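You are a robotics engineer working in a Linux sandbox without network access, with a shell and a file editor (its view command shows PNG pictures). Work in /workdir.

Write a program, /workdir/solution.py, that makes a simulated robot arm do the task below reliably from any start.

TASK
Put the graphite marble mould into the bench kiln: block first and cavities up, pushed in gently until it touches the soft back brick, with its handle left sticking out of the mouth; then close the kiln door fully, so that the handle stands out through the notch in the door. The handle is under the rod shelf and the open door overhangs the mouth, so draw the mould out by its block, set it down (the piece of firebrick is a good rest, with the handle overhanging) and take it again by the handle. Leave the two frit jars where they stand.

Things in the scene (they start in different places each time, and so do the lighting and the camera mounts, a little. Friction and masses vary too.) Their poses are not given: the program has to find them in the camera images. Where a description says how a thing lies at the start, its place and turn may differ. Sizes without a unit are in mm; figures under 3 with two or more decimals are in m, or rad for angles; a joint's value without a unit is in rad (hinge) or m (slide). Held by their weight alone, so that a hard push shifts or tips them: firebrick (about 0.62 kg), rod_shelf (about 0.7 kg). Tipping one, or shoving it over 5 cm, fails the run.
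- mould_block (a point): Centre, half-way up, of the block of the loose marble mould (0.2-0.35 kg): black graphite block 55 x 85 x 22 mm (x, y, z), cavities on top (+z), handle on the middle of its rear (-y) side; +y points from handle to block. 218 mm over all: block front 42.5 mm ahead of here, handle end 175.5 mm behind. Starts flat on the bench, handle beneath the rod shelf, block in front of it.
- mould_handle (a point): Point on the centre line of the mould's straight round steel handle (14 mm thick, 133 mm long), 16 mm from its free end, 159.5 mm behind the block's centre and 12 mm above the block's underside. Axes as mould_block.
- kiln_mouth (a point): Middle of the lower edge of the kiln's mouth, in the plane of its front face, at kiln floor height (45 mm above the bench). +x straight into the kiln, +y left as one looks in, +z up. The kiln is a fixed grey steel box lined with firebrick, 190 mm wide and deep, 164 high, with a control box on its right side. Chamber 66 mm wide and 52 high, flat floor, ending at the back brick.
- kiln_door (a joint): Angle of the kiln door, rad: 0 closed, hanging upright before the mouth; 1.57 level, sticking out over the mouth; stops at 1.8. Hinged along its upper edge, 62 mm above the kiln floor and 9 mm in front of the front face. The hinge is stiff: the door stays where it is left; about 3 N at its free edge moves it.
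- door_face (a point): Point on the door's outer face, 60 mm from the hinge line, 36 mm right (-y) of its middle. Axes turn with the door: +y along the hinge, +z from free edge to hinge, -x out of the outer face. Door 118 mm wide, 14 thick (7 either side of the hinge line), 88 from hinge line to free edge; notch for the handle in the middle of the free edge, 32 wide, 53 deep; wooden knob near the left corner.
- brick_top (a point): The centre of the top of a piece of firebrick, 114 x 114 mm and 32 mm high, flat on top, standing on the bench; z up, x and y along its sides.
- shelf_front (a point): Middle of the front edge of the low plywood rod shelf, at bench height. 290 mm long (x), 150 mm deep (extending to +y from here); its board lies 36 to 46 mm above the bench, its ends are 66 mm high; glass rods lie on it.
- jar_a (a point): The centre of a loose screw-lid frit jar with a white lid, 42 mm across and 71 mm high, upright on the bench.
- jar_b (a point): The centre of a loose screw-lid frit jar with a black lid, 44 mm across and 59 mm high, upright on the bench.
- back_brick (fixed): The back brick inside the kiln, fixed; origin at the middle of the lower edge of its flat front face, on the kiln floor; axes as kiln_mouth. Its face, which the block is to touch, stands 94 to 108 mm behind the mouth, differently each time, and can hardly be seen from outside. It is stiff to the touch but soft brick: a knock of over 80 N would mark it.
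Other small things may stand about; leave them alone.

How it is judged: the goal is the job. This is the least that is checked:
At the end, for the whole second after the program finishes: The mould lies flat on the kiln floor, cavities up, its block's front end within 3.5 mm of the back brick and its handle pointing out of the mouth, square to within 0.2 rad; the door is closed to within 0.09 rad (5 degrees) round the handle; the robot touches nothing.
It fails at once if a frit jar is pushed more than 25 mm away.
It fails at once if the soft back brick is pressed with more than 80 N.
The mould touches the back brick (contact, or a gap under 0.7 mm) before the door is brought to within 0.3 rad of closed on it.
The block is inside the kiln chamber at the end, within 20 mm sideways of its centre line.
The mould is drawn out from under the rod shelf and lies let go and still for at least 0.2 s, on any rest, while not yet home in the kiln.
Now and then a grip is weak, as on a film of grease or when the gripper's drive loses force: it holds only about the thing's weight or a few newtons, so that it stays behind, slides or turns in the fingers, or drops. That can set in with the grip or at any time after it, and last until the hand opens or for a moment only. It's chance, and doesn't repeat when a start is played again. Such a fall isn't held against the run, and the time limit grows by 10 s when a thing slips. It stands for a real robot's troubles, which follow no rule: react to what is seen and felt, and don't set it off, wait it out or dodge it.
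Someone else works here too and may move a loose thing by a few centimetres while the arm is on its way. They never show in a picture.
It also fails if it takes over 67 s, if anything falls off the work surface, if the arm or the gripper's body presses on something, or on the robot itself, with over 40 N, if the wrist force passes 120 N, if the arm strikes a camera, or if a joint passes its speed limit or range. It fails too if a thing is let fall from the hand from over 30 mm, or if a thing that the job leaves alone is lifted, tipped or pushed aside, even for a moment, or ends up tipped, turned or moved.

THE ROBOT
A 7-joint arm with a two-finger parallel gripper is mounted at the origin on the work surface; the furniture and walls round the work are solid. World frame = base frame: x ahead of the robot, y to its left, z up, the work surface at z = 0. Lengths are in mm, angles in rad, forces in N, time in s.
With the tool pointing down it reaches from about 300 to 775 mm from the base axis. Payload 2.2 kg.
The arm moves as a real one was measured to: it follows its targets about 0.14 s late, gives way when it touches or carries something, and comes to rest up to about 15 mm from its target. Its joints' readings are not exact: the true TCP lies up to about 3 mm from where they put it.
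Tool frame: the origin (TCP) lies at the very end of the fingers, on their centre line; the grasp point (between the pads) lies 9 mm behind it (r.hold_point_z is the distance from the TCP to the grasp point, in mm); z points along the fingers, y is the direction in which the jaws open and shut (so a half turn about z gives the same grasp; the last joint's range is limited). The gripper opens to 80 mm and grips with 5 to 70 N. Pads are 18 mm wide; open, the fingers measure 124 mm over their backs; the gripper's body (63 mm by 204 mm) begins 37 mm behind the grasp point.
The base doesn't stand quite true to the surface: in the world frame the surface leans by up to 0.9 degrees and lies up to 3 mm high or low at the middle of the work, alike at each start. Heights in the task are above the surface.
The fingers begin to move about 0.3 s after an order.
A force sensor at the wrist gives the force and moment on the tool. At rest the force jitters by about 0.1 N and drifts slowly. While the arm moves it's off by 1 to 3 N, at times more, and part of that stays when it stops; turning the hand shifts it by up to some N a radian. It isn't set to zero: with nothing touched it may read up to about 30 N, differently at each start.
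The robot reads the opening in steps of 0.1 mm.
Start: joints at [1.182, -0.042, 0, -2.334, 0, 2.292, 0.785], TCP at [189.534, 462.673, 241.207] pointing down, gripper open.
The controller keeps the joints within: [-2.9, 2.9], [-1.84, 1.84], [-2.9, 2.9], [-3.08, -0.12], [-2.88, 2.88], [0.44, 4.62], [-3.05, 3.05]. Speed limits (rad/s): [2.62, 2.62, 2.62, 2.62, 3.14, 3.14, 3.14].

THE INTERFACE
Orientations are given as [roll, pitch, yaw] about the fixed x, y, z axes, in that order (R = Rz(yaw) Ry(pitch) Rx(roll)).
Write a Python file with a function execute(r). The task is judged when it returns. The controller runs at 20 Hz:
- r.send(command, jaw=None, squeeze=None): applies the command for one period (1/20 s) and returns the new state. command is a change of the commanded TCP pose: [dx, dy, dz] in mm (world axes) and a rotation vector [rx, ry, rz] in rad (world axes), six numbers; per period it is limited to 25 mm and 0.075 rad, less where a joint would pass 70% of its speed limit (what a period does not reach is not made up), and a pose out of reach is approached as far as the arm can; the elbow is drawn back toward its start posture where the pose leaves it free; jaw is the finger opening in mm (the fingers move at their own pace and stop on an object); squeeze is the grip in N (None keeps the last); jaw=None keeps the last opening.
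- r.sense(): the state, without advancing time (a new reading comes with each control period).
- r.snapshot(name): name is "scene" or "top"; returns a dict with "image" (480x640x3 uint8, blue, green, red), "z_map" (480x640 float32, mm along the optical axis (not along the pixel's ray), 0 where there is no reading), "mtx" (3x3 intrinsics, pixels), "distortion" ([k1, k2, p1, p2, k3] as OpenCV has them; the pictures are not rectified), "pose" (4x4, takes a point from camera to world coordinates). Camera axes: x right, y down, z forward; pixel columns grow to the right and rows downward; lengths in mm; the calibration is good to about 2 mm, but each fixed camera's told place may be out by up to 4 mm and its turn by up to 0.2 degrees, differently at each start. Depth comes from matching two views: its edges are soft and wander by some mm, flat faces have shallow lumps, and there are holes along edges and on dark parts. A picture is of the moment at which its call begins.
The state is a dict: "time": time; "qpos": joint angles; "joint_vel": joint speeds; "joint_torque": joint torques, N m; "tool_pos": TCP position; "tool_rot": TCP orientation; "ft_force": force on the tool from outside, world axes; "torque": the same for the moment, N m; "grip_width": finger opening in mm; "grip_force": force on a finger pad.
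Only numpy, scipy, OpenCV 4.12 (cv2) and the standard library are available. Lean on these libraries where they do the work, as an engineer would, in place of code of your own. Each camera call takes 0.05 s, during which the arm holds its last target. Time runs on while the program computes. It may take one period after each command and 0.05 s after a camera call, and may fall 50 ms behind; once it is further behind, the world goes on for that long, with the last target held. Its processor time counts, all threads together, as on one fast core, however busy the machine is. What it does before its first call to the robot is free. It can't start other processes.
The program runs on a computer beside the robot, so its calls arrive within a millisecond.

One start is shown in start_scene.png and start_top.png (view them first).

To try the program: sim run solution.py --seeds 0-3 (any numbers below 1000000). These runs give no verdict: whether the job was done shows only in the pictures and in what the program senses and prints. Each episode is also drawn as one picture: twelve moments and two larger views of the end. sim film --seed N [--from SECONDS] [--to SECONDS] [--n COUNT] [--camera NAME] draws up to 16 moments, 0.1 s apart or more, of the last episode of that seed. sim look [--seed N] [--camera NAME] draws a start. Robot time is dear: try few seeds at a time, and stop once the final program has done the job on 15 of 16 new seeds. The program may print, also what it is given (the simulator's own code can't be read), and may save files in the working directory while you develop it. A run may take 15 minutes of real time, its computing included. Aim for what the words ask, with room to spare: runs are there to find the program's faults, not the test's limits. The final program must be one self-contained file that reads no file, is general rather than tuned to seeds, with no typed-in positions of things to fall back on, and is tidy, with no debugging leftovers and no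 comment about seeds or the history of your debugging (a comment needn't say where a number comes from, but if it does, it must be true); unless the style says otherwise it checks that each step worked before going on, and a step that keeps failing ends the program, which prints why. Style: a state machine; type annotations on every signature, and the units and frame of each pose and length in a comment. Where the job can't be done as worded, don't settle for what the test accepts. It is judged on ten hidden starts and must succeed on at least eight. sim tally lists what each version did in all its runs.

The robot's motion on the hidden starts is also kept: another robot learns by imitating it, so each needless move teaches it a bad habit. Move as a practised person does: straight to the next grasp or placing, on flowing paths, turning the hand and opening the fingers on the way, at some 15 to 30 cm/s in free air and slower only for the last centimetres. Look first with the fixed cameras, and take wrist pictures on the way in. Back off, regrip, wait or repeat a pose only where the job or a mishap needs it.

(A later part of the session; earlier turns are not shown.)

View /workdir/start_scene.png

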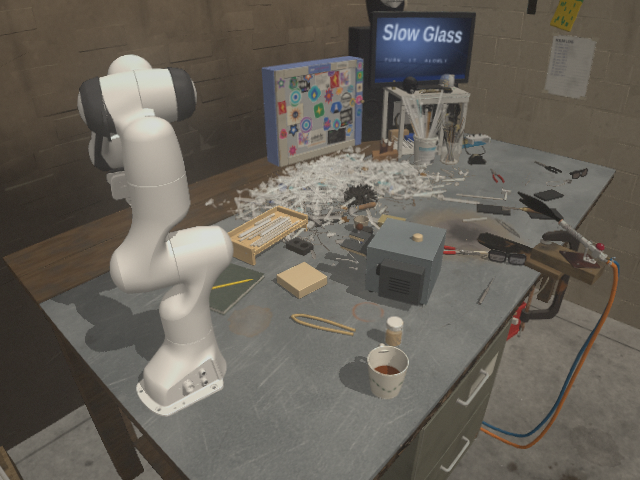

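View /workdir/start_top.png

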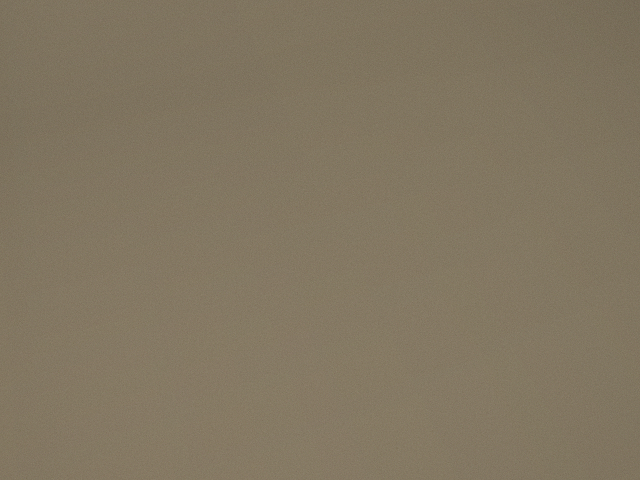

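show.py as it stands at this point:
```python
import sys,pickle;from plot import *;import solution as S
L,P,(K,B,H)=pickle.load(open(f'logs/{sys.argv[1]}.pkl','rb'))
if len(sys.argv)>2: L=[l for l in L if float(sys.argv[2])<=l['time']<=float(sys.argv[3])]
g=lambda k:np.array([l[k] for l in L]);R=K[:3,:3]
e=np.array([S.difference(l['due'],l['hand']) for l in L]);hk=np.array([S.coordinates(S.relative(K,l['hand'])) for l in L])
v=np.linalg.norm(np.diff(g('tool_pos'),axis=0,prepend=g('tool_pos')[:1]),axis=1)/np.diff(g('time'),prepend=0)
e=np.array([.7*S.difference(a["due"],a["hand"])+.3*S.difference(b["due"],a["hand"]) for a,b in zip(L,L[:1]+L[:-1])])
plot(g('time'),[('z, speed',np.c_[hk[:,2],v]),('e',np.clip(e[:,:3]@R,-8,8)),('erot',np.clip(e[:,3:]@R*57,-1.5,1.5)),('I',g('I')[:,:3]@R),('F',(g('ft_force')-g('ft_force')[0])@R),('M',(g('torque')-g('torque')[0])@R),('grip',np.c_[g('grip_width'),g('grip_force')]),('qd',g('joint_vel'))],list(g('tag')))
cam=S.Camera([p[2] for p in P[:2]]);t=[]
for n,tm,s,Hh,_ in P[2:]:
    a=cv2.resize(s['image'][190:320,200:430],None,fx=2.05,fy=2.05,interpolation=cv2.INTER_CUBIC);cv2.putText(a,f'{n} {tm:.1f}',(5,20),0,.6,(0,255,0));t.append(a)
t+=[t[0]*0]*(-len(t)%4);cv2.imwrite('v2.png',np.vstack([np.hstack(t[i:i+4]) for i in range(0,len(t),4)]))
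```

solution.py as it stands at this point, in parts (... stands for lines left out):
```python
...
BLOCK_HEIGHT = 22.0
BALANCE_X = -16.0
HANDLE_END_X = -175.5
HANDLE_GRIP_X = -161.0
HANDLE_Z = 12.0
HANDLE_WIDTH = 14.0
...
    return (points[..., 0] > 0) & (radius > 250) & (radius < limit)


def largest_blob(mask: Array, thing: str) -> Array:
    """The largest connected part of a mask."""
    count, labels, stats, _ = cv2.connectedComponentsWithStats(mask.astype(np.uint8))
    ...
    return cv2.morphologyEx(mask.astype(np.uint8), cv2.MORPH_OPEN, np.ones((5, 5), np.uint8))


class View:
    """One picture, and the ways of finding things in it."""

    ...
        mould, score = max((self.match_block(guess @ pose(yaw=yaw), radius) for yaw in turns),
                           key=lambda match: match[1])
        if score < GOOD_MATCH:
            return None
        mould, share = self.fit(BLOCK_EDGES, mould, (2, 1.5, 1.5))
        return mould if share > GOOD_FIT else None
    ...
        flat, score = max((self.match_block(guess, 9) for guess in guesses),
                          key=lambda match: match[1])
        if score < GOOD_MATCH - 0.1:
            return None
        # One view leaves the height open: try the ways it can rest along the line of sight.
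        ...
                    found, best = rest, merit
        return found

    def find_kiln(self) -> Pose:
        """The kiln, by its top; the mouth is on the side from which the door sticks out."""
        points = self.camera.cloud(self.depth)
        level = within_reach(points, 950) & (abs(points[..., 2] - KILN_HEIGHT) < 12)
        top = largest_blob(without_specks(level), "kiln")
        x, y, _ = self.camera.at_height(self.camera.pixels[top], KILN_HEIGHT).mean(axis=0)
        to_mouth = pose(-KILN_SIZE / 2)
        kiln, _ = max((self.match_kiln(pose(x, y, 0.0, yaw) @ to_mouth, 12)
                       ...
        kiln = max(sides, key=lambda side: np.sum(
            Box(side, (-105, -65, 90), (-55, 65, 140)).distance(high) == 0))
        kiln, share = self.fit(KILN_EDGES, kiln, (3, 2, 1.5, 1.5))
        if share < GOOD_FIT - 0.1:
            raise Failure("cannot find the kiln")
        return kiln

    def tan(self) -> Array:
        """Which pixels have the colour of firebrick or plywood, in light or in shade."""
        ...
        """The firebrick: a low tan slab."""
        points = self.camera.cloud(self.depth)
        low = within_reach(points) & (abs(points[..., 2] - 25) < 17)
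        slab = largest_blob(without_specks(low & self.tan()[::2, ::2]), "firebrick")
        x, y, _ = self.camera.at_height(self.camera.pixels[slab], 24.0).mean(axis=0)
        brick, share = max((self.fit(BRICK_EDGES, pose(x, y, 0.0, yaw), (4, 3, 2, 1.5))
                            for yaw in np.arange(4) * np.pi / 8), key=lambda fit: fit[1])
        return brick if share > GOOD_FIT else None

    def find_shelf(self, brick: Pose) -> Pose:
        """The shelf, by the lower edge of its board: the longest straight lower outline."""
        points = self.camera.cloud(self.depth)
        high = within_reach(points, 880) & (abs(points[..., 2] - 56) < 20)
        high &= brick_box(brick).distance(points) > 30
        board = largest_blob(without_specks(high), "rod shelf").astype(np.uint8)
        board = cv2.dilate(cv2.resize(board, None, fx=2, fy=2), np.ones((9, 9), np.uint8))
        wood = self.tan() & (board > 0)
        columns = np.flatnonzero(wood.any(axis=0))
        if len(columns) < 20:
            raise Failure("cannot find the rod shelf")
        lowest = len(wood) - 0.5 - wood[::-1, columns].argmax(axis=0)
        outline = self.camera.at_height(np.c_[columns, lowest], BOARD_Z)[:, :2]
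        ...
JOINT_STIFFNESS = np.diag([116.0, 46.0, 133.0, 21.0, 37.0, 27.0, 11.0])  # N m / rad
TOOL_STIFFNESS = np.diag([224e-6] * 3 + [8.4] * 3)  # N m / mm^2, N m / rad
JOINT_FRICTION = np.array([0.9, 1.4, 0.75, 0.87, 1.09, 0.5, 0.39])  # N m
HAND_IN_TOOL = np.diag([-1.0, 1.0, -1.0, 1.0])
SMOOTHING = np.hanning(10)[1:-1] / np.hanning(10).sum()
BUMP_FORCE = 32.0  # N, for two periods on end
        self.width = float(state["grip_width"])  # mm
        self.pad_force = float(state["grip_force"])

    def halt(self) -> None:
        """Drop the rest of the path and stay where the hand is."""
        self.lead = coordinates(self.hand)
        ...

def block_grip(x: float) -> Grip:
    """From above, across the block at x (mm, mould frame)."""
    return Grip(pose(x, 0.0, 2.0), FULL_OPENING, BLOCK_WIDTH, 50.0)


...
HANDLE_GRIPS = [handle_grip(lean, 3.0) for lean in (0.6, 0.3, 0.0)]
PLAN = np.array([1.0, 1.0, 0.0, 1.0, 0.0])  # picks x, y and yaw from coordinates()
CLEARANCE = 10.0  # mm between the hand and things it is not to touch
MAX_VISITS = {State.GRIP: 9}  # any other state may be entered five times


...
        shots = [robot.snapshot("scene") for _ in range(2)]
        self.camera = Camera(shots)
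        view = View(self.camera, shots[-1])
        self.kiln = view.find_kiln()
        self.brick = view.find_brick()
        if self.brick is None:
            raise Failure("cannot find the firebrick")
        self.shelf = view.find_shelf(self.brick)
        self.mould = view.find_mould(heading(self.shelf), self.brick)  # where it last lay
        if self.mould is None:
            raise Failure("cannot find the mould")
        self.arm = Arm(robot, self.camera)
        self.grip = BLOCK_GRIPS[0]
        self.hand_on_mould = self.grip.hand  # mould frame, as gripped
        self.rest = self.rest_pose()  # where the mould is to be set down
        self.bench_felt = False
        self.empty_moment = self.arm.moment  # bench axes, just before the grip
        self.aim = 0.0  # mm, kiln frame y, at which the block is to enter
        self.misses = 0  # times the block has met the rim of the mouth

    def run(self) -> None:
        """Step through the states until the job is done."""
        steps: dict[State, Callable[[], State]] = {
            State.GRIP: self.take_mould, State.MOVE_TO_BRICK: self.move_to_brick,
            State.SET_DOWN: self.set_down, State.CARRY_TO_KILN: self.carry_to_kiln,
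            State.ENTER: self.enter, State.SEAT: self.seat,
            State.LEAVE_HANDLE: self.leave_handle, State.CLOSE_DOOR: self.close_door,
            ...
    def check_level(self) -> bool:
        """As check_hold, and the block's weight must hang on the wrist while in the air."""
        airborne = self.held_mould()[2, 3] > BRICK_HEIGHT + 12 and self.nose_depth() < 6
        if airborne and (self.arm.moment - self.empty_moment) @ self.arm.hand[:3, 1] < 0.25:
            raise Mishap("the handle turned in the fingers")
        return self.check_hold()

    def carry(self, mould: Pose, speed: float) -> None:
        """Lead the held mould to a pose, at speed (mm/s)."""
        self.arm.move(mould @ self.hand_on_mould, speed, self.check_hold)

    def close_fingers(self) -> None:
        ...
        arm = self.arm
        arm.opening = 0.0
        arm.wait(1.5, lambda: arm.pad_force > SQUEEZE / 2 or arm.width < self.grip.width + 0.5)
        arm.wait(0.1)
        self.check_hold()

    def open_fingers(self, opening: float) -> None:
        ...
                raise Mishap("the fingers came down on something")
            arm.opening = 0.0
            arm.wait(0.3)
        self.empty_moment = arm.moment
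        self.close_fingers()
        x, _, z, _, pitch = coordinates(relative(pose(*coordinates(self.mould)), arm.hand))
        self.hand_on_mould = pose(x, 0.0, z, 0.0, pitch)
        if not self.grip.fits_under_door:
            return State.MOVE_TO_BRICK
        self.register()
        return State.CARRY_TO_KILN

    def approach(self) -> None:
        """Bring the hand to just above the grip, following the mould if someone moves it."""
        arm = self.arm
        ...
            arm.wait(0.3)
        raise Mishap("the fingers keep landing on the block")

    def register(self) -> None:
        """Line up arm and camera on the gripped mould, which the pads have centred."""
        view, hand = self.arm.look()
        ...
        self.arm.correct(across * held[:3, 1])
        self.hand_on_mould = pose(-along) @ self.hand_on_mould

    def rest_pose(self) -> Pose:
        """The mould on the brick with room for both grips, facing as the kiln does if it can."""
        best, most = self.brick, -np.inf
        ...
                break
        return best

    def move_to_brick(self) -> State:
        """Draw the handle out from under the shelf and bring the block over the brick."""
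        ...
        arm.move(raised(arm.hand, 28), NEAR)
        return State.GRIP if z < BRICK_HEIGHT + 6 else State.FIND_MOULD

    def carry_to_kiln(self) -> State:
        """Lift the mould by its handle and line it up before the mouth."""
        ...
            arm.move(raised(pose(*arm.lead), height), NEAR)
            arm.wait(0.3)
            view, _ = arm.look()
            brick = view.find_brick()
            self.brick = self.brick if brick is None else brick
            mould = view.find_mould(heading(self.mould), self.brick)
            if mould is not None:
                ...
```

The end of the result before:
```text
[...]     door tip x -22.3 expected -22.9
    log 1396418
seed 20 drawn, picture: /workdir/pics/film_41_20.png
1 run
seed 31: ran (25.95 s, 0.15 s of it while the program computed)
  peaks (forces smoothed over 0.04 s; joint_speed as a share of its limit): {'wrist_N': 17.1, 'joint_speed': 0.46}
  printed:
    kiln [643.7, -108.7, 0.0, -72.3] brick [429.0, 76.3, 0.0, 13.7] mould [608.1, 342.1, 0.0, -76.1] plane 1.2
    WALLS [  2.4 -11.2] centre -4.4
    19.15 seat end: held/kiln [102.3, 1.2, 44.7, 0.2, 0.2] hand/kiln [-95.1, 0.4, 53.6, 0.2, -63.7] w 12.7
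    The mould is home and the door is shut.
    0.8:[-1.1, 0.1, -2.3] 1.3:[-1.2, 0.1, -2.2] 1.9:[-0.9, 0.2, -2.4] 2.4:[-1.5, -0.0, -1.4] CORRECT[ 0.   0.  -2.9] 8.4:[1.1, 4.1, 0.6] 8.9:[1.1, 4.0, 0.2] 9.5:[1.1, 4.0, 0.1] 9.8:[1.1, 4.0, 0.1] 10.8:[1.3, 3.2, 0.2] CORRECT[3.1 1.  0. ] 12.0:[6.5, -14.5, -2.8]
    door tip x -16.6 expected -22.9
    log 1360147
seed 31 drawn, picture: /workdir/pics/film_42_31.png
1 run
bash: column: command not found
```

```bash
cd /workdir; python3 show.py 1360147 8 20; cp v.png v3.png; python3 show.py 979636 2.5 17; sim film --seed 11 --from 4 --to 10.5 --n 12
```

View /workdir/v.png

View /workdir/v2.png

View /workdir/v3.png

```text
picture: /workdir/pics/part_0_11.png
```

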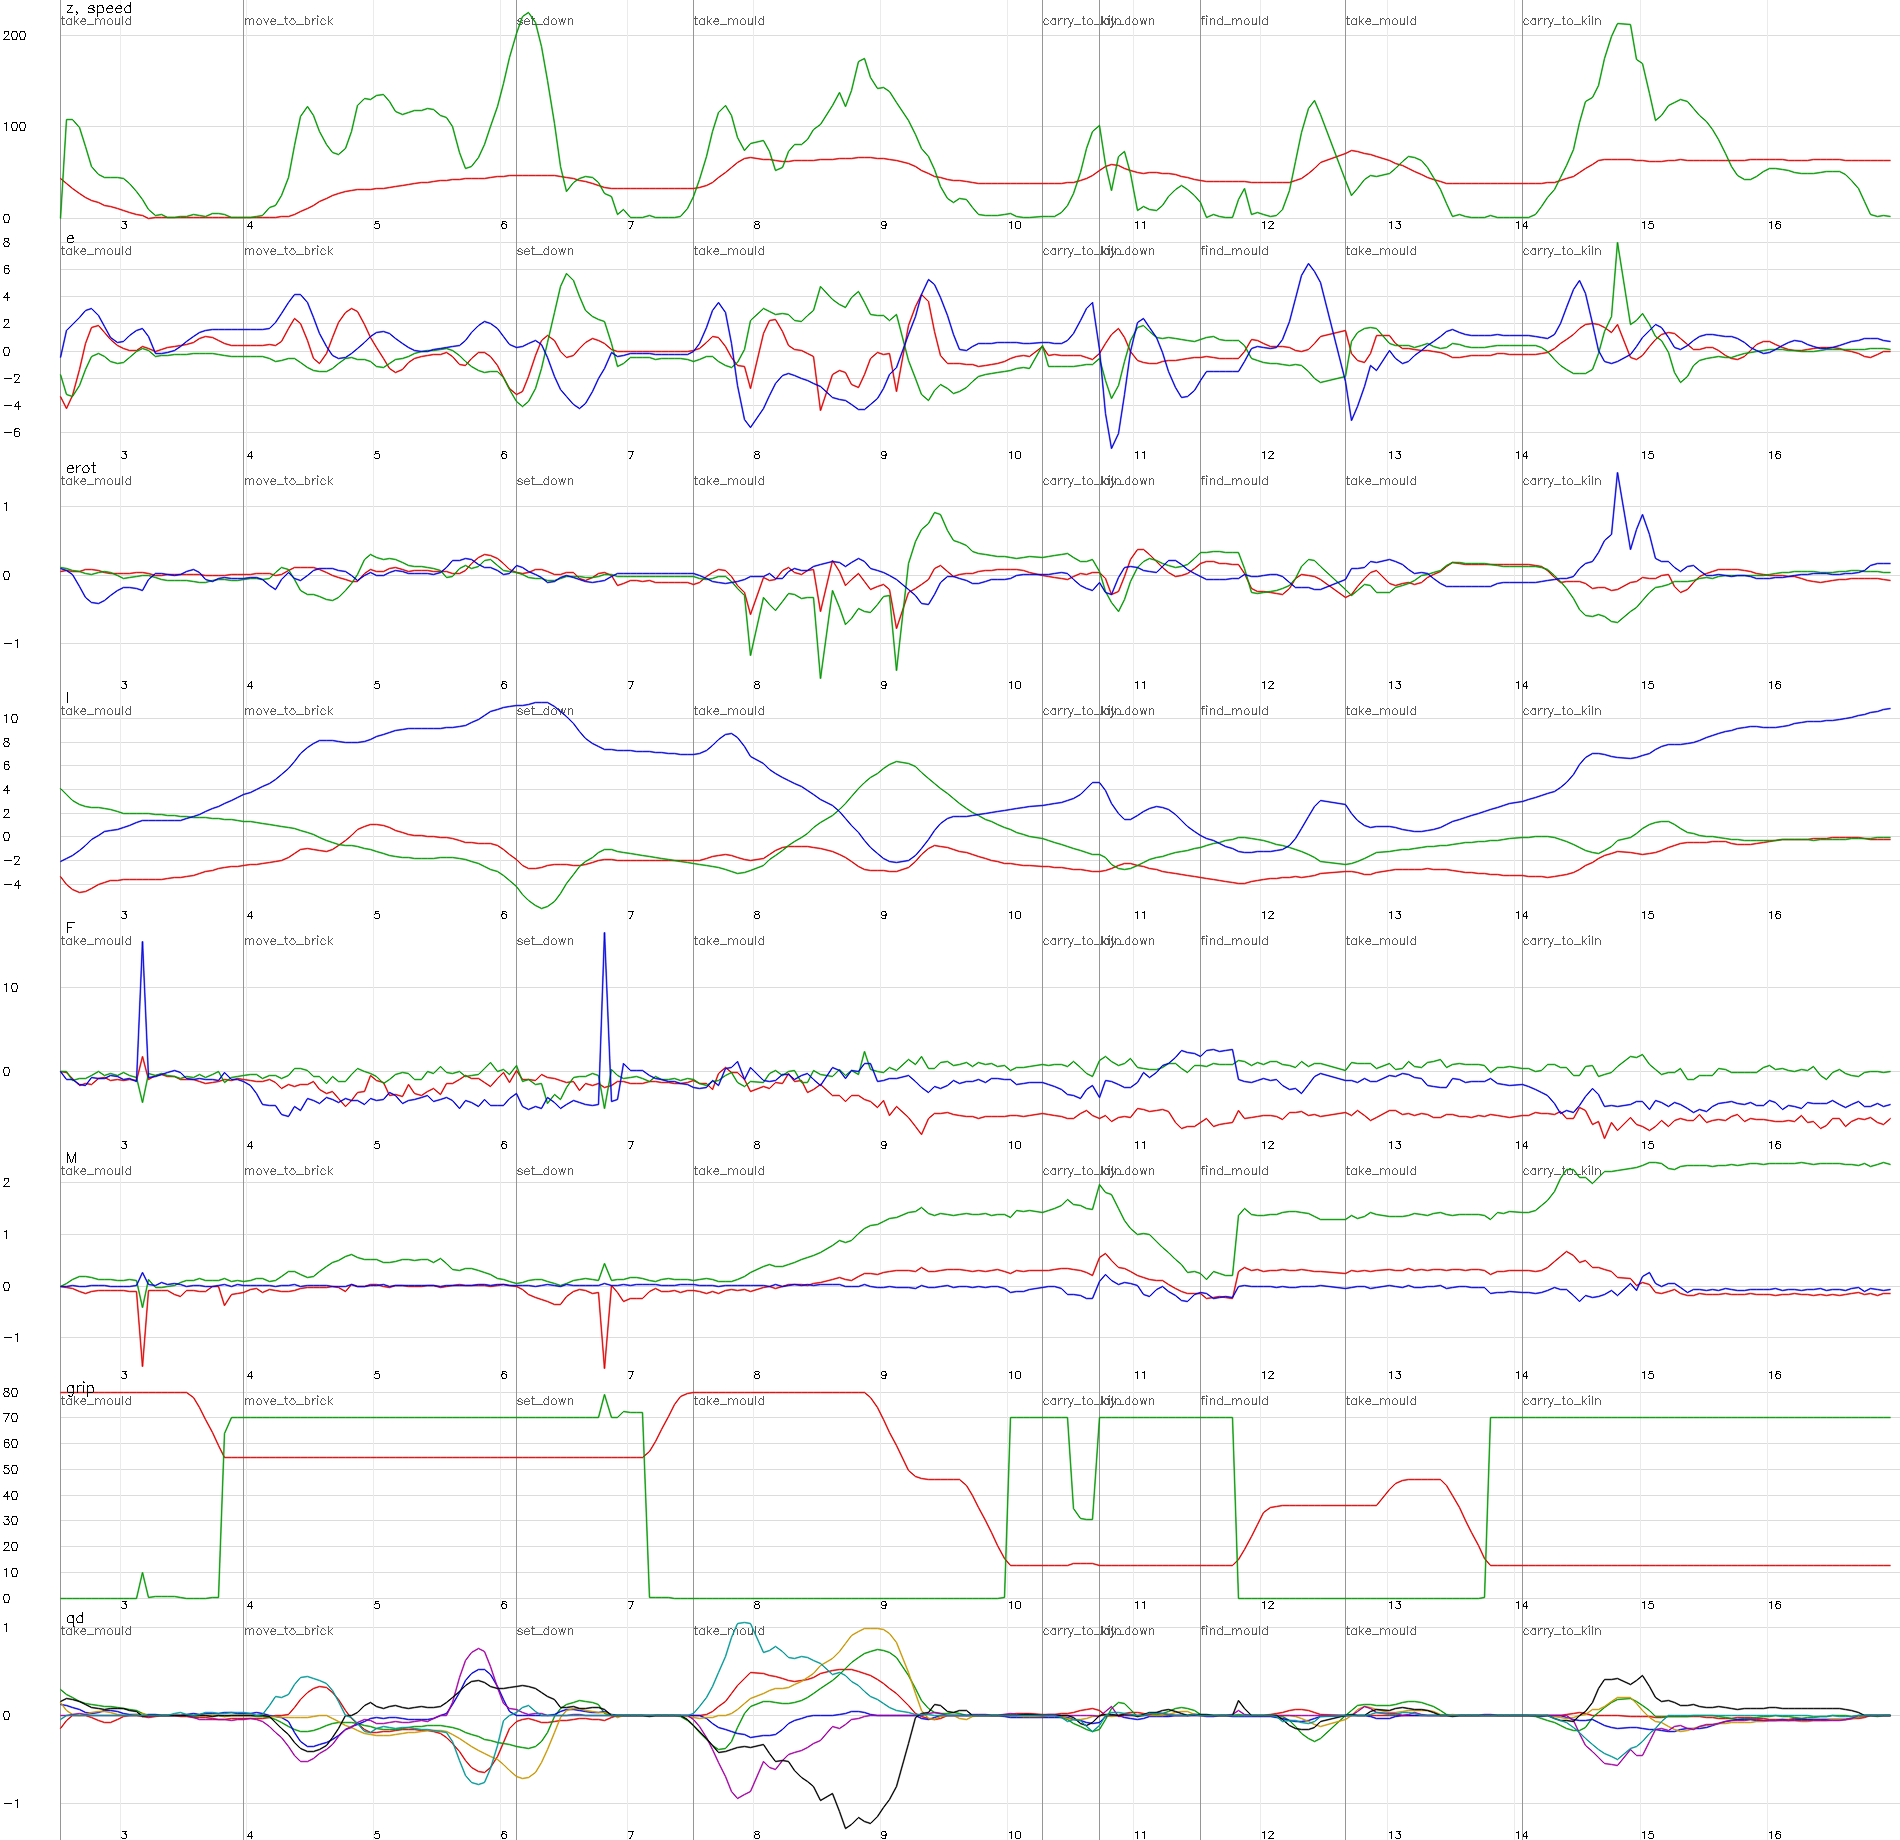

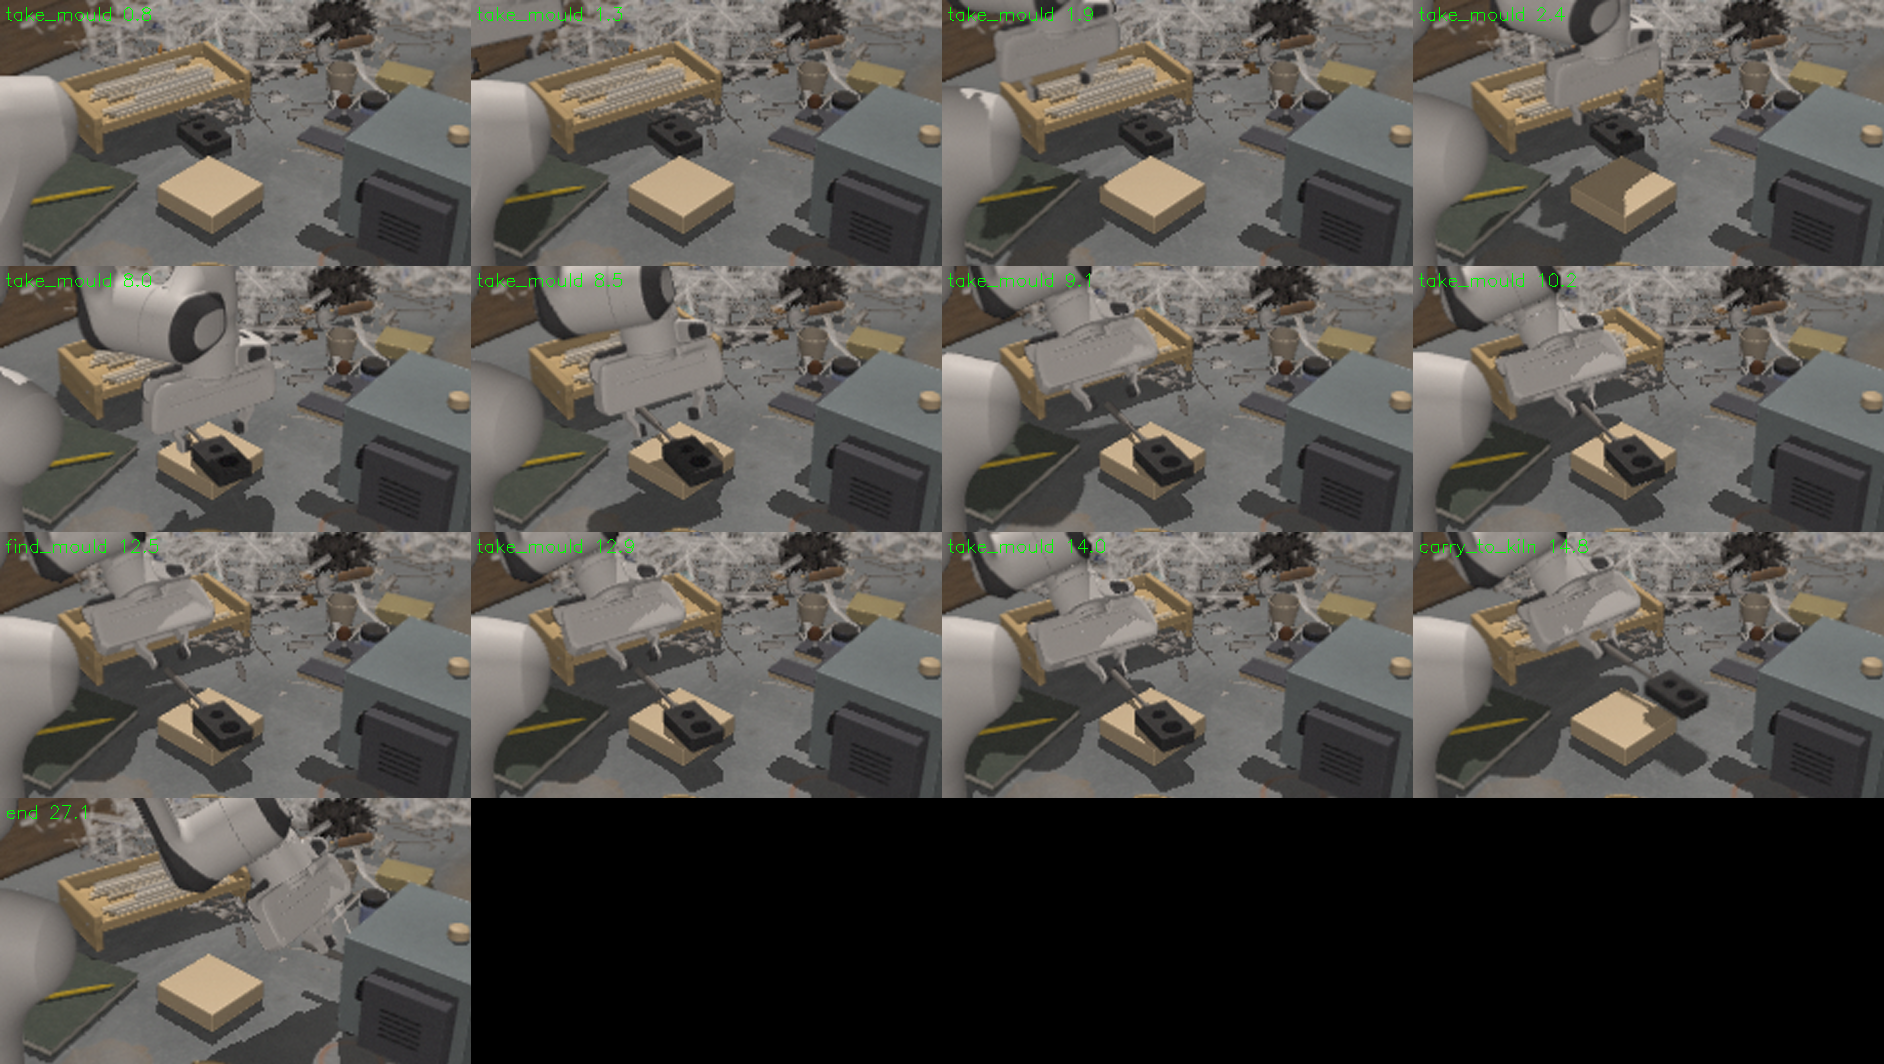

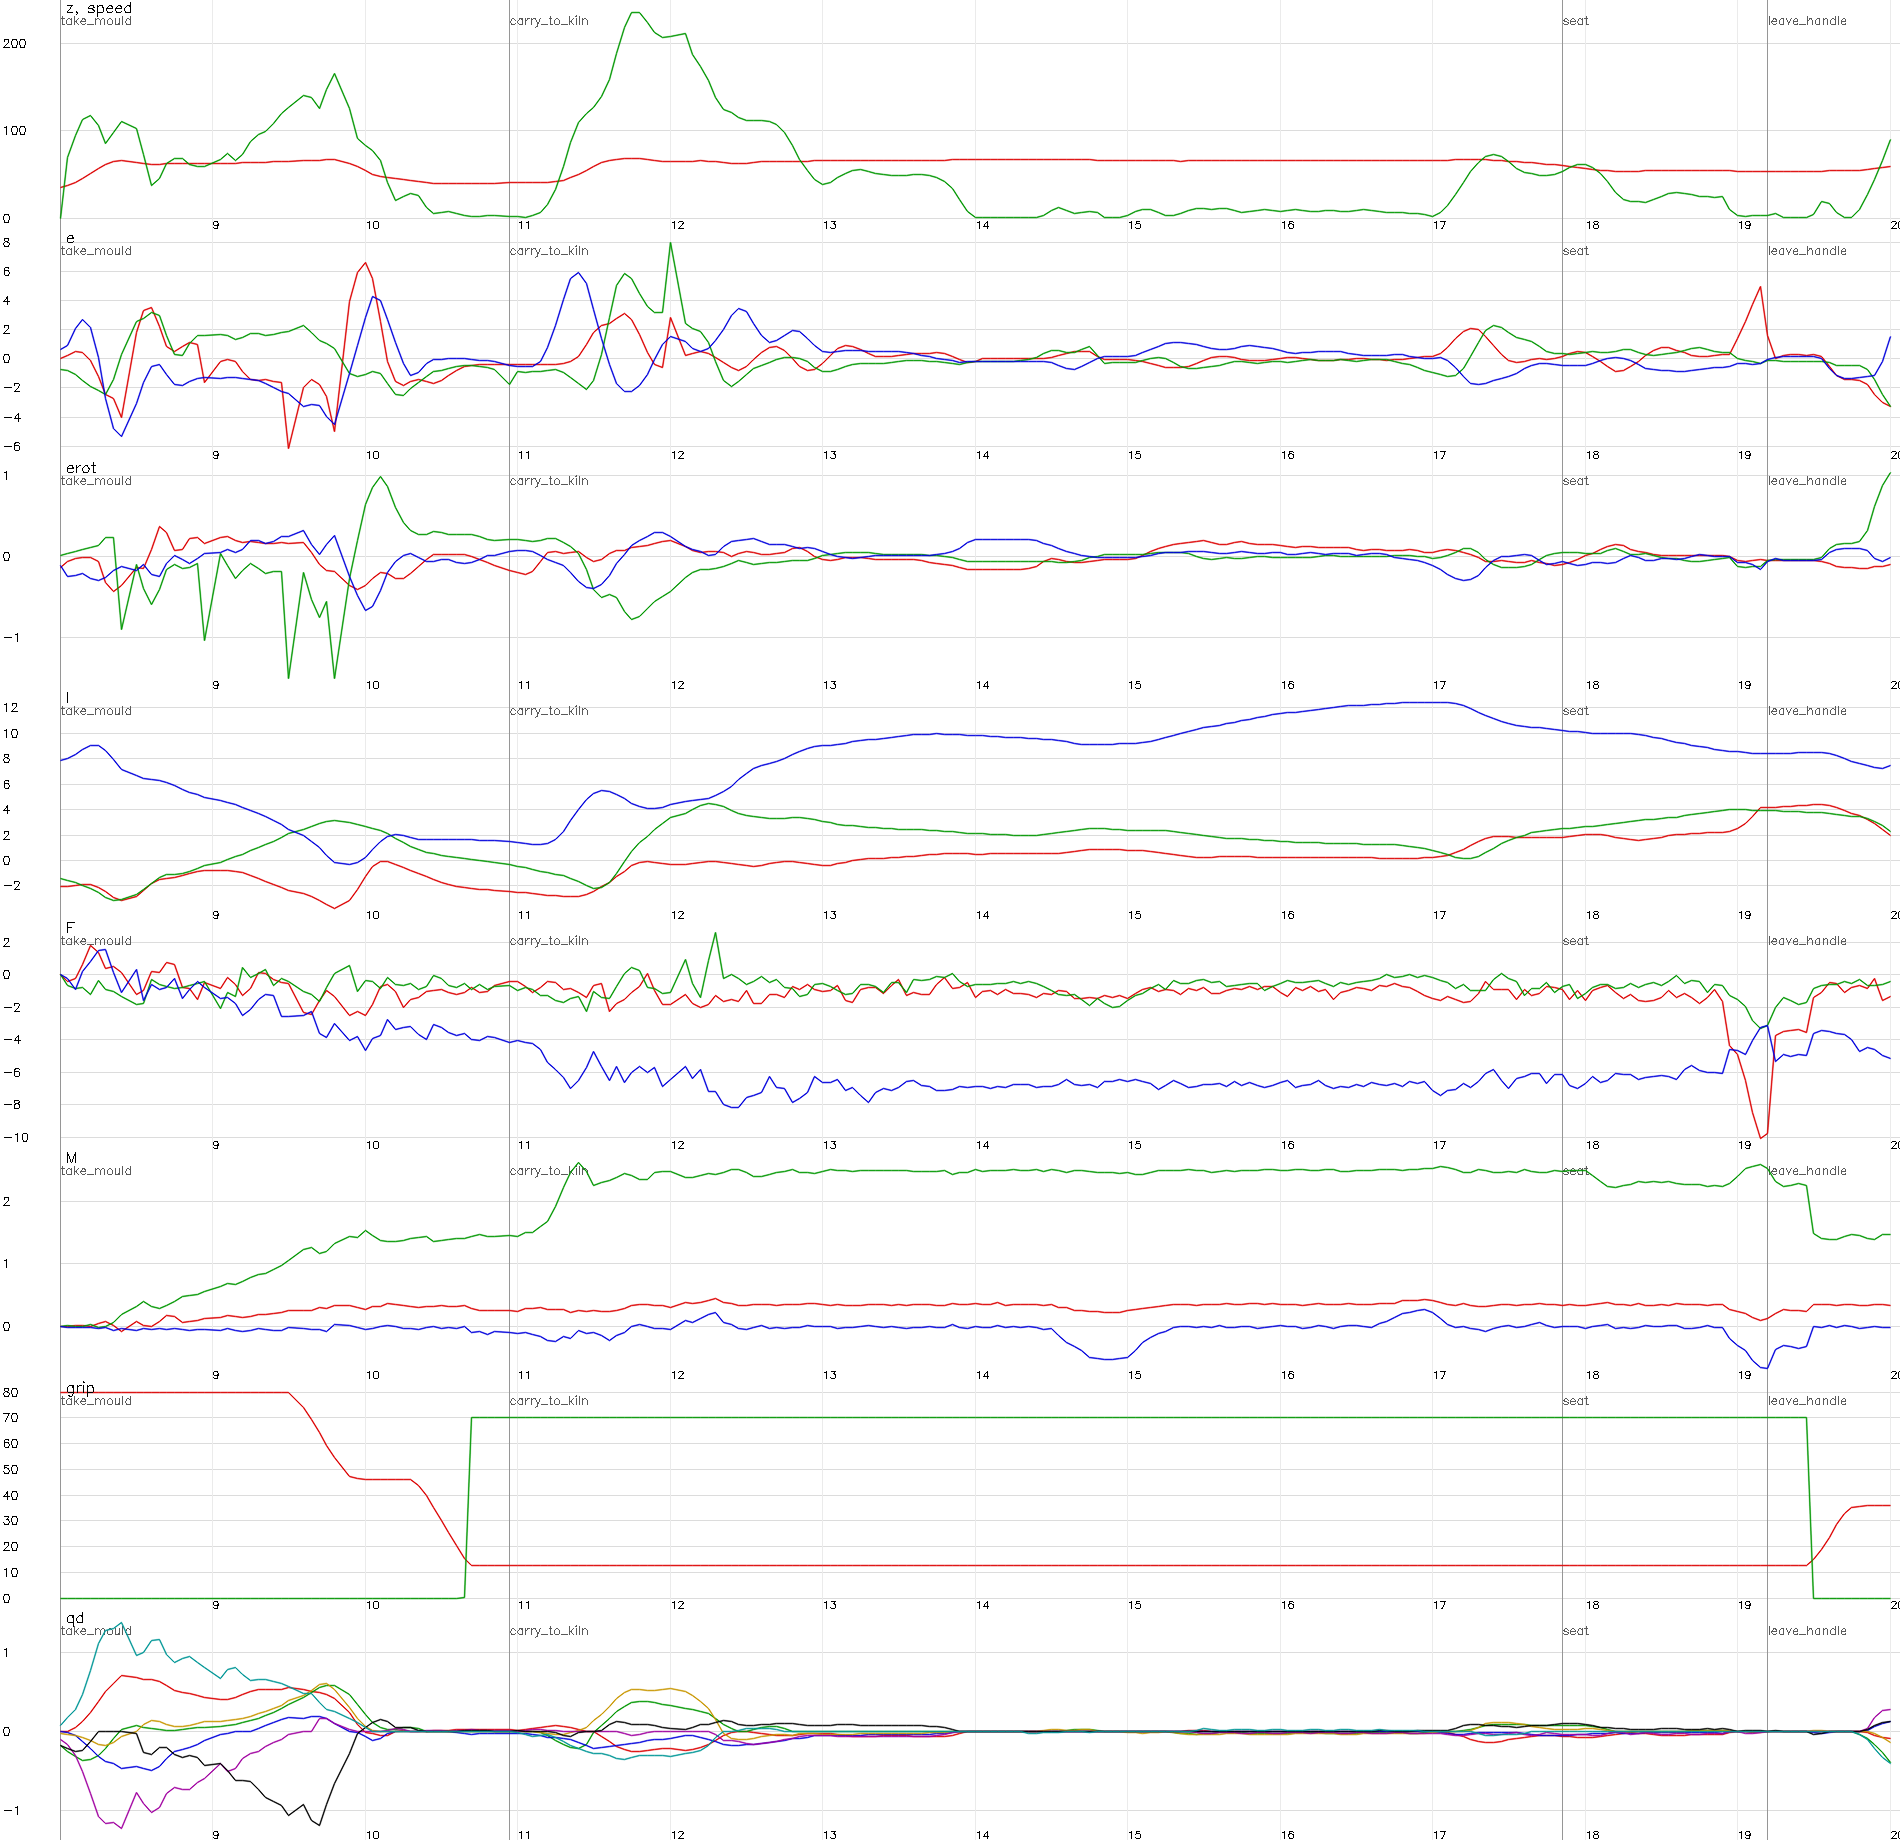

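```bash
cd /workdir; python3 - <<'E'
exec(open('ed.py').read())
rep("HANDLE_GRIP_X = -161.0","HANDLE_GRIP_X = -157.0")
rep("Grip(pose(x, 0.0, 2.0)","Grip(pose(x, 0.0, 3.0)")
rep("        self.aim = 0.0  # mm","        self.aim = MOUTH_AIM  # mm")
rep("MAX_VISITS =","MOUTH_AIM = -2.0  # mm, kiln frame y: the chamber's middle, as felt between its walls\nMAX_VISITS =")
# blobs
between("def largest_blob","class View",'''def largest_blob(mask: Array) -> Array:
    """The largest connected part of a mask, thin parts removed; it may be empty."""
    solid = cv2.morphologyEx(mask.astype(np.uint8), cv2.MORPH_OPEN, np.ones((5, 5), np.uint8))
    count, labels, stats, _ = cv2.connectedComponentsWithStats(solid)
    return labels == (1 + np.argmax(stats[1:, cv2.CC_STAT_AREA]) if count > 1 else -1)


def required(found: Pose | None, thing: str) -> Pose:
    """A pose without which the job cannot go on."""
    if found is None:
        raise Failure(f"cannot find the {thing}")
    return found


''')
rep('def find_kiln(self) -> Pose:','def find_kiln(self) -> Pose | None:')
rep('''top = largest_blob(without_specks(level), "kiln")
''','''top = largest_blob(level)
        if not top.any():
            return None
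''')
rep('''        if share < GOOD_FIT - 0.1:
            raise Failure("cannot find the kiln")
        return kiln
''','''        return kiln if share > GOOD_FIT - 0.1 else None
''')
rep('''slab = largest_blob(without_specks(low & self.tan()[::2, ::2]), "firebrick")
''','''slab = largest_blob(low & self.tan()[::2, ::2])
        if not slab.any():
            return None
''')
rep('''    def find_shelf(self, brick: Pose) -> Pose:''','''    def brick_again(self, last: Pose) -> Pose:
        """The firebrick, which is taken to stand where it last did unless seen elsewhere."""
        brick, share = self.fit(BRICK_EDGES, last, (2, 1.5))
        if share > GOOD_FIT:
            return brick
        brick = self.find_brick()
        return last if brick is None else brick

    def find_shelf(self, brick: Pose) -> Pose | None:''')
rep('largest_blob(without_specks(high), "rod shelf")','largest_blob(high)')
rep('raise Failure("cannot find the rod shelf")','return None')
between("        self.kiln = view.find_kiln()","        self.arm = Arm(",'''        self.kiln = required(view.find_kiln(), "kiln")
        self.brick = required(view.find_brick(), "firebrick")
        self.shelf = required(view.find_shelf(self.brick), "rod shelf")
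        self.mould = required(view.find_mould(heading(self.shelf), self.brick), "mould")
''')
rep('''            brick = view.find_brick()
            self.brick = self.brick if brick is None else brick
''','''            self.brick = view.brick_again(self.brick)
''')
# load moment
rep('''    def halt(self) -> None:''','''    def load_moment(self) -> Array:
        """The moment at the wrist (bench axes) without that of the hand's own weight."""
        return self.moment + HAND_WEIGHT_MOMENT * np.cross(self.hand[:3, 2], DOWN)

    def halt(self) -> None:''')
rep("HAND_IN_TOOL =","HAND_WEIGHT_MOMENT = 1.7  # N m that the sensor shows with the empty hand held level\nHAND_IN_TOOL =")
rep("self.empty_moment = self.arm.moment  # bench axes, just before the grip","self.empty_moment = self.arm.load_moment()  # bench axes, just before the grip\n        self.snagged = 0  # periods for which the carried block has been dragging")
rep("self.empty_moment = arm.moment","self.empty_moment = arm.load_moment()")
rep('''        if airborne and (self.arm.moment - self.empty_moment) @ self.arm.hand[:3, 1] < 0.25:
''','''        weight = (self.arm.load_moment() - self.empty_moment) @ self.arm.hand[:3, 1]  # N m
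        if airborne and weight < 0.25:
''')
rep('''    def carry(self, mould''','''    def check_free(self) -> bool:
        """As check_hold, and a mould held by its block must not drag on anything."""
        drag = np.linalg.norm(self.arm.load_moment() - self.empty_moment)  # N m
        self.snagged = self.snagged + 1 if drag > 0.5 and self.grip.width == BLOCK_WIDTH else 0
        if self.snagged > 2:
            raise Mishap("the mould is catching on something")
        return self.check_hold()

    def carry(self, mould''')
rep("self.arm.move(mould @ self.hand_on_mould, speed, self.check_hold)","self.arm.move(mould @ self.hand_on_mould, speed, self.check_free)")
rep('''        arm.wait(0.1)
        self.check_hold()''','''        arm.wait(0.05)
        self.check_hold()''')
between("        if not self.grip.fits_under_door:","    def approach",'''        view, hand = arm.look()
        self.register(view, hand)
        if self.grip.fits_under_door:
            return State.CARRY_TO_KILN
        self.brick = view.brick_again(self.brick)
        return State.MOVE_TO_BRICK

''')
between("    def register","    def rest_pose",'''    def register(self, view: View, hand: Pose) -> None:
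        """Line up arm and camera on the gripped mould, which the pads have centred.

        With a fetching grip the block is half hidden, or not lying flat, so that only a
        clear shift along the mould is believed.
        """
        held = hand @ np.linalg.inv(self.hand_on_mould)
        seen = view.mould_near(held, 12, 0.0)
        if seen is None:
            return
        along, across, _ = relative(held, seen)[:3, 3]
        if self.grip.fits_under_door:
            self.arm.correct(across * held[:3, 1])
        if self.grip.fits_under_door or abs(along) > 8:
            self.hand_on_mould = pose(-along) @ self.hand_on_mould

''')
save()
E
python3 - <<'E'
import pickle,glob,numpy as np,solution as S
for f in glob.glob('logs/*.pkl'):
    L,P,_=pickle.load(open(f,'rb'))
    lm=lambda l:l['torque']+1.7*np.cross(l['hand'][:3,2],S.DOWN)
    i=[k for k,l in enumerate(L) if l['tag']=='move_to_brick'];i0=i[0]-14
    r=np.array([np.linalg.norm(lm(L[k])-lm(L[i0])) for k in i if k<i[0]+70]);c=[k for k,l in enumerate(L) if l['tag']=='carry_to_kiln'][0]
    print(f,r.max().round(2),(lm(L[c-6])-lm(L[2])).round(2))
E
cat > fault.txt <<'E'
ACTIVE={}
_send=Spy.send
def send(s,c,jaw,sq):
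    for k,(tag,n,t,dur,mode) in enumerate(FAULTS):
        if k not in ACTIVE and CTX['tag']==tag and CTX['n'][tag]==n and _now()-CTX['t0']>=t: ACTIVE[k]=_now();print(f'{_now():5.2f} INJECT',tag,mode,'nose',CTX['job'].nose_depth().__round__())
        if k in ACTIVE:
            if jaw>0: ACTIVE[k]=-99
            if _now()-ACTIVE[k]<dur:
                if mode=='weak': sq=5
                else: jaw=CTX['job'].grip.width+mode
    return _send(s,c,jaw,sq)
Spy.send=send
E
mk(){ cat solution.py harness.txt $2 > dev.py; echo "FAULTS=$1" >> dev.py; cat fault.txt >> dev.py; }
mk "[('carry_to_kiln',1,.65,50,'weak')]" wall.txt; sim run dev.py --seeds 2
mk "[('enter',1,.3,50,'weak')]"; sim run dev.py --seeds 4
mk "[('move_to_brick',1,1.7,.3,3)]" wall.txt; sim run dev.py --seeds 5
```

```text
logs/301359.pkl 1.02 [-0.9  -0.35  0.53]
logs/979636.pkl 0.34 [-0.1   0.08 -0.04]
logs/192557.pkl 0.52 [-0.18 -0.24  0.17]
logs/1360147.pkl 0.4 [-0.08 -0.47 -0.17]
logs/645574.pkl 0.21 [0.44 0.06 0.18]
logs/1396418.pkl 0.69 [-0.14  0.14 -0.22]
seed 2: ran (33.62 s, 0.32 s of it while the program computed)
  peaks (forces smoothed over 0.04 s; joint_speed as a share of its limit): {'wrist_N': 17.36, 'joint_speed': 0.4}
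  printed:
    kiln [625.3, -83.4, 0.0, -81.0] brick [473.7, 109.5, 0.0, 76.6] mould [480.8, 319.5, 0.0, -97.0] plane 4.4
    MOVE_TO_BRICK: the mould is catching on something
     4.71 lay_down end: held/kiln [-378.9, -90.6, 0.1, -16.0, -0.1] hand/kiln [-426.0, -77.0, 2.2, -16.0, 0.1] w 54.6
     5.71 find_mould end: held/kiln [-378.2, -90.1, 35.1, -16.1, -0.1] hand/kiln [-425.3, -76.5, 37.1, -16.1, 0.1] w 80.0
    14.46 INJECT carry_to_kiln weak nose -137
    CARRY_TO_KILN: the handle turned in the fingers
    15.61 lay_down end: held/kiln [-129.1, -97.9, 31.7, 0.2, -0.0] hand/kiln [-318.9, -98.7, 39.1, 0.2, -60.5] w 13.9
    16.61 find_mould end: held/kiln [-131.3, -95.9, 62.2, 0.2, 0.7] hand/kiln [-321.0, -96.5, 72.0, 0.2, -59.8] w 36.0
    WALLS [ 4.6 -8.9] centre -2.2
    26.72 seat end: held/kiln [102.7, 1.7, 45.7, 0.2, -0.1] hand/kiln [-88.3, 1.0, 52.4, 0.2, -60.5] w 12.8
    The mould is home and the door is shut.
    0.7:[0.0, -0.0, 0.3] 1.3:[0.1, -0.0, 0.1] 1.9:[-0.0, 0.1, -0.1] CORRECT[-0. -0.  4.] 3.9:[0.7, -5.8, 1.2] 6.2:[0.3, -0.0, -0.4] 7.9:[0.4, -6.0, 1.2] 11.7:[-1.8, -3.5, 1.5] 12.2:[-1.8, -2.7, 0.8] 12.8:[-1.8, -3.6, 0.8] 13.8:[-1.8, -4.8, 0.5] CORRECT[-4.7 -0.8 -0. ] 17.1:[-0.0, 0.1, 0.1] 18.1:[-0.1, 0.2, 0.2] CORRECT[ 0.2  0.  -0. ] 19.0:[3.8, -6.1, -0.6]
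    door tip x -15.0 expected -22.9
    log 48104
seed 2 drawn, picture: /workdir/pics/film_43_2.png
1 run
seed 4: ran (36.68 s, 0.38 s of it while the program computed)
  peaks (forces smoothed over 0.04 s; joint_speed as a share of its limit): {'wrist_N': 17.41, 'joint_speed': 0.39}
  printed:
    kiln [671.0, -123.6, 0.0, -81.0] brick [485.2, 71.0, 0.0, 4.7] mould [503.8, 350.2, 0.0, -81.5] plane 6.6
    MOVE_TO_BRICK: the mould is catching on something
     4.86 lay_down end: held/kiln [-451.5, -89.6, 0.1, -0.4, -0.1] hand/kiln [-490.1, -89.3, 2.1, -0.4, 0.1] w 54.8
     5.86 find_mould end: held/kiln [-451.1, -88.6, 35.0, -0.5, -0.1] hand/kiln [-489.7, -88.2, 37.0, -0.5, 0.1] w 80.0
    15.73 INJECT enter weak nose -71
    ENTER: the handle turned in the fingers
    17.98 lay_down end: held/kiln [-91.4, 1.7, -43.0, -0.4, 14.5] hand/kiln [-271.9, 2.9, 11.1, -0.4, -46.0] w 13.8
    18.98 find_mould end: held/kiln [-94.8, 1.4, -11.0, -0.4, 15.1] hand/kiln [-274.7, 2.6, 45.2, -0.4, -45.4] w 36.0
    29.93 seat end: held/kiln [103.9, -0.3, 44.8, 0.2, 0.2] hand/kiln [-88.2, -1.1, 53.3, 0.2, -60.2] w 12.8
    The mould is home and the door is shut.
    0.8:[0.0, -0.1, -0.1] 1.3:[0.0, 0.0, 0.0] 2.0:[0.1, 0.5, -1.1] CORRECT[-0.  -0.   4.5] 4.0:None 6.4:None 8.0:None 11.9:[-3.0, -7.6, -4.0] 12.5:[-3.2, -7.9, -3.2] 13.1:[-3.1, -7.8, -3.6] 14.1:[-3.1, -8.9, -0.1] CORRECT[-8.8 -1.5 -0. ] 15.4:[3.5, -6.8, -0.8] 19.6:[0.0, 0.0, -0.1] 20.6:[0.0, 0.5, 0.3] 24.1:[1.3, -0.1, -0.3] 25.1:[1.3, -0.9, -0.3] CORRECT[-0.9 -0.1 -0. ] 26.3:[4.1, -7.3, -1.6]
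    door tip x -18.5 expected -22.9
    log 1460752
seed 4 drawn, picture: /workdir/pics/film_44_4.png
1 run
seed 5: ran (29.72 s, 0.22 s of it while the program computed)
  peaks (forces smoothed over 0.04 s; joint_speed as a share of its limit): {'wrist_N': 16.54, 'joint_speed': 0.42}
  printed:
    kiln [628.3, -107.3, 0.0, -76.3] brick [422.5, 48.9, 0.0, -17.6] mould [514.5, 323.1, 0.0, -95.8] plane 5.3
    MOVE_TO_BRICK: the mould is catching on something
     4.71 lay_down end: held/kiln [-404.4, -21.5, 0.1, -19.5, -0.1] hand/kiln [-441.1, -8.5, 2.2, -19.5, 0.1] w 54.6
     5.71 find_mould end: held/kiln [-403.7, -21.0, 35.1, -19.6, -0.1] hand/kiln [-440.3, -8.0, 37.2, -19.6, 0.1] w 80.0
    WALLS [ 5.3 -8.2] centre -1.5
    23.02 seat end: held/kiln [95.8, 1.6, 45.2, 0.2, 0.1] hand/kiln [-93.7, 0.8, 53.3, 0.2, -60.3] w 12.8
    The mould is home and the door is shut.
    0.7:[-0.1, 0.0, 0.1] 1.3:[-0.0, -0.0, -0.0] 2.0:[0.1, 0.2, 0.7] CORRECT[-0.  -0.   1.8] 3.9:[0.3, -4.2, -0.4] 6.2:[0.1, -0.0, -0.2] 7.9:[-0.6, -4.5, -0.9] 11.9:[-2.4, -1.6, -0.5] 12.5:[-2.2, -1.5, -0.8] 13.0:[-2.3, -1.6, -0.7] 13.4:[-2.3, -1.6, -0.8] 14.4:[-2.2, -2.4, 0.8] CORRECT[-2.3 -0.6 -0. ] 15.6:[3.4, -8.0, -0.7]
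    door tip x -18.6 expected -22.9
    log 295737
seed 5 drawn, picture: /workdir/pics/film_45_5.png
1 run
```

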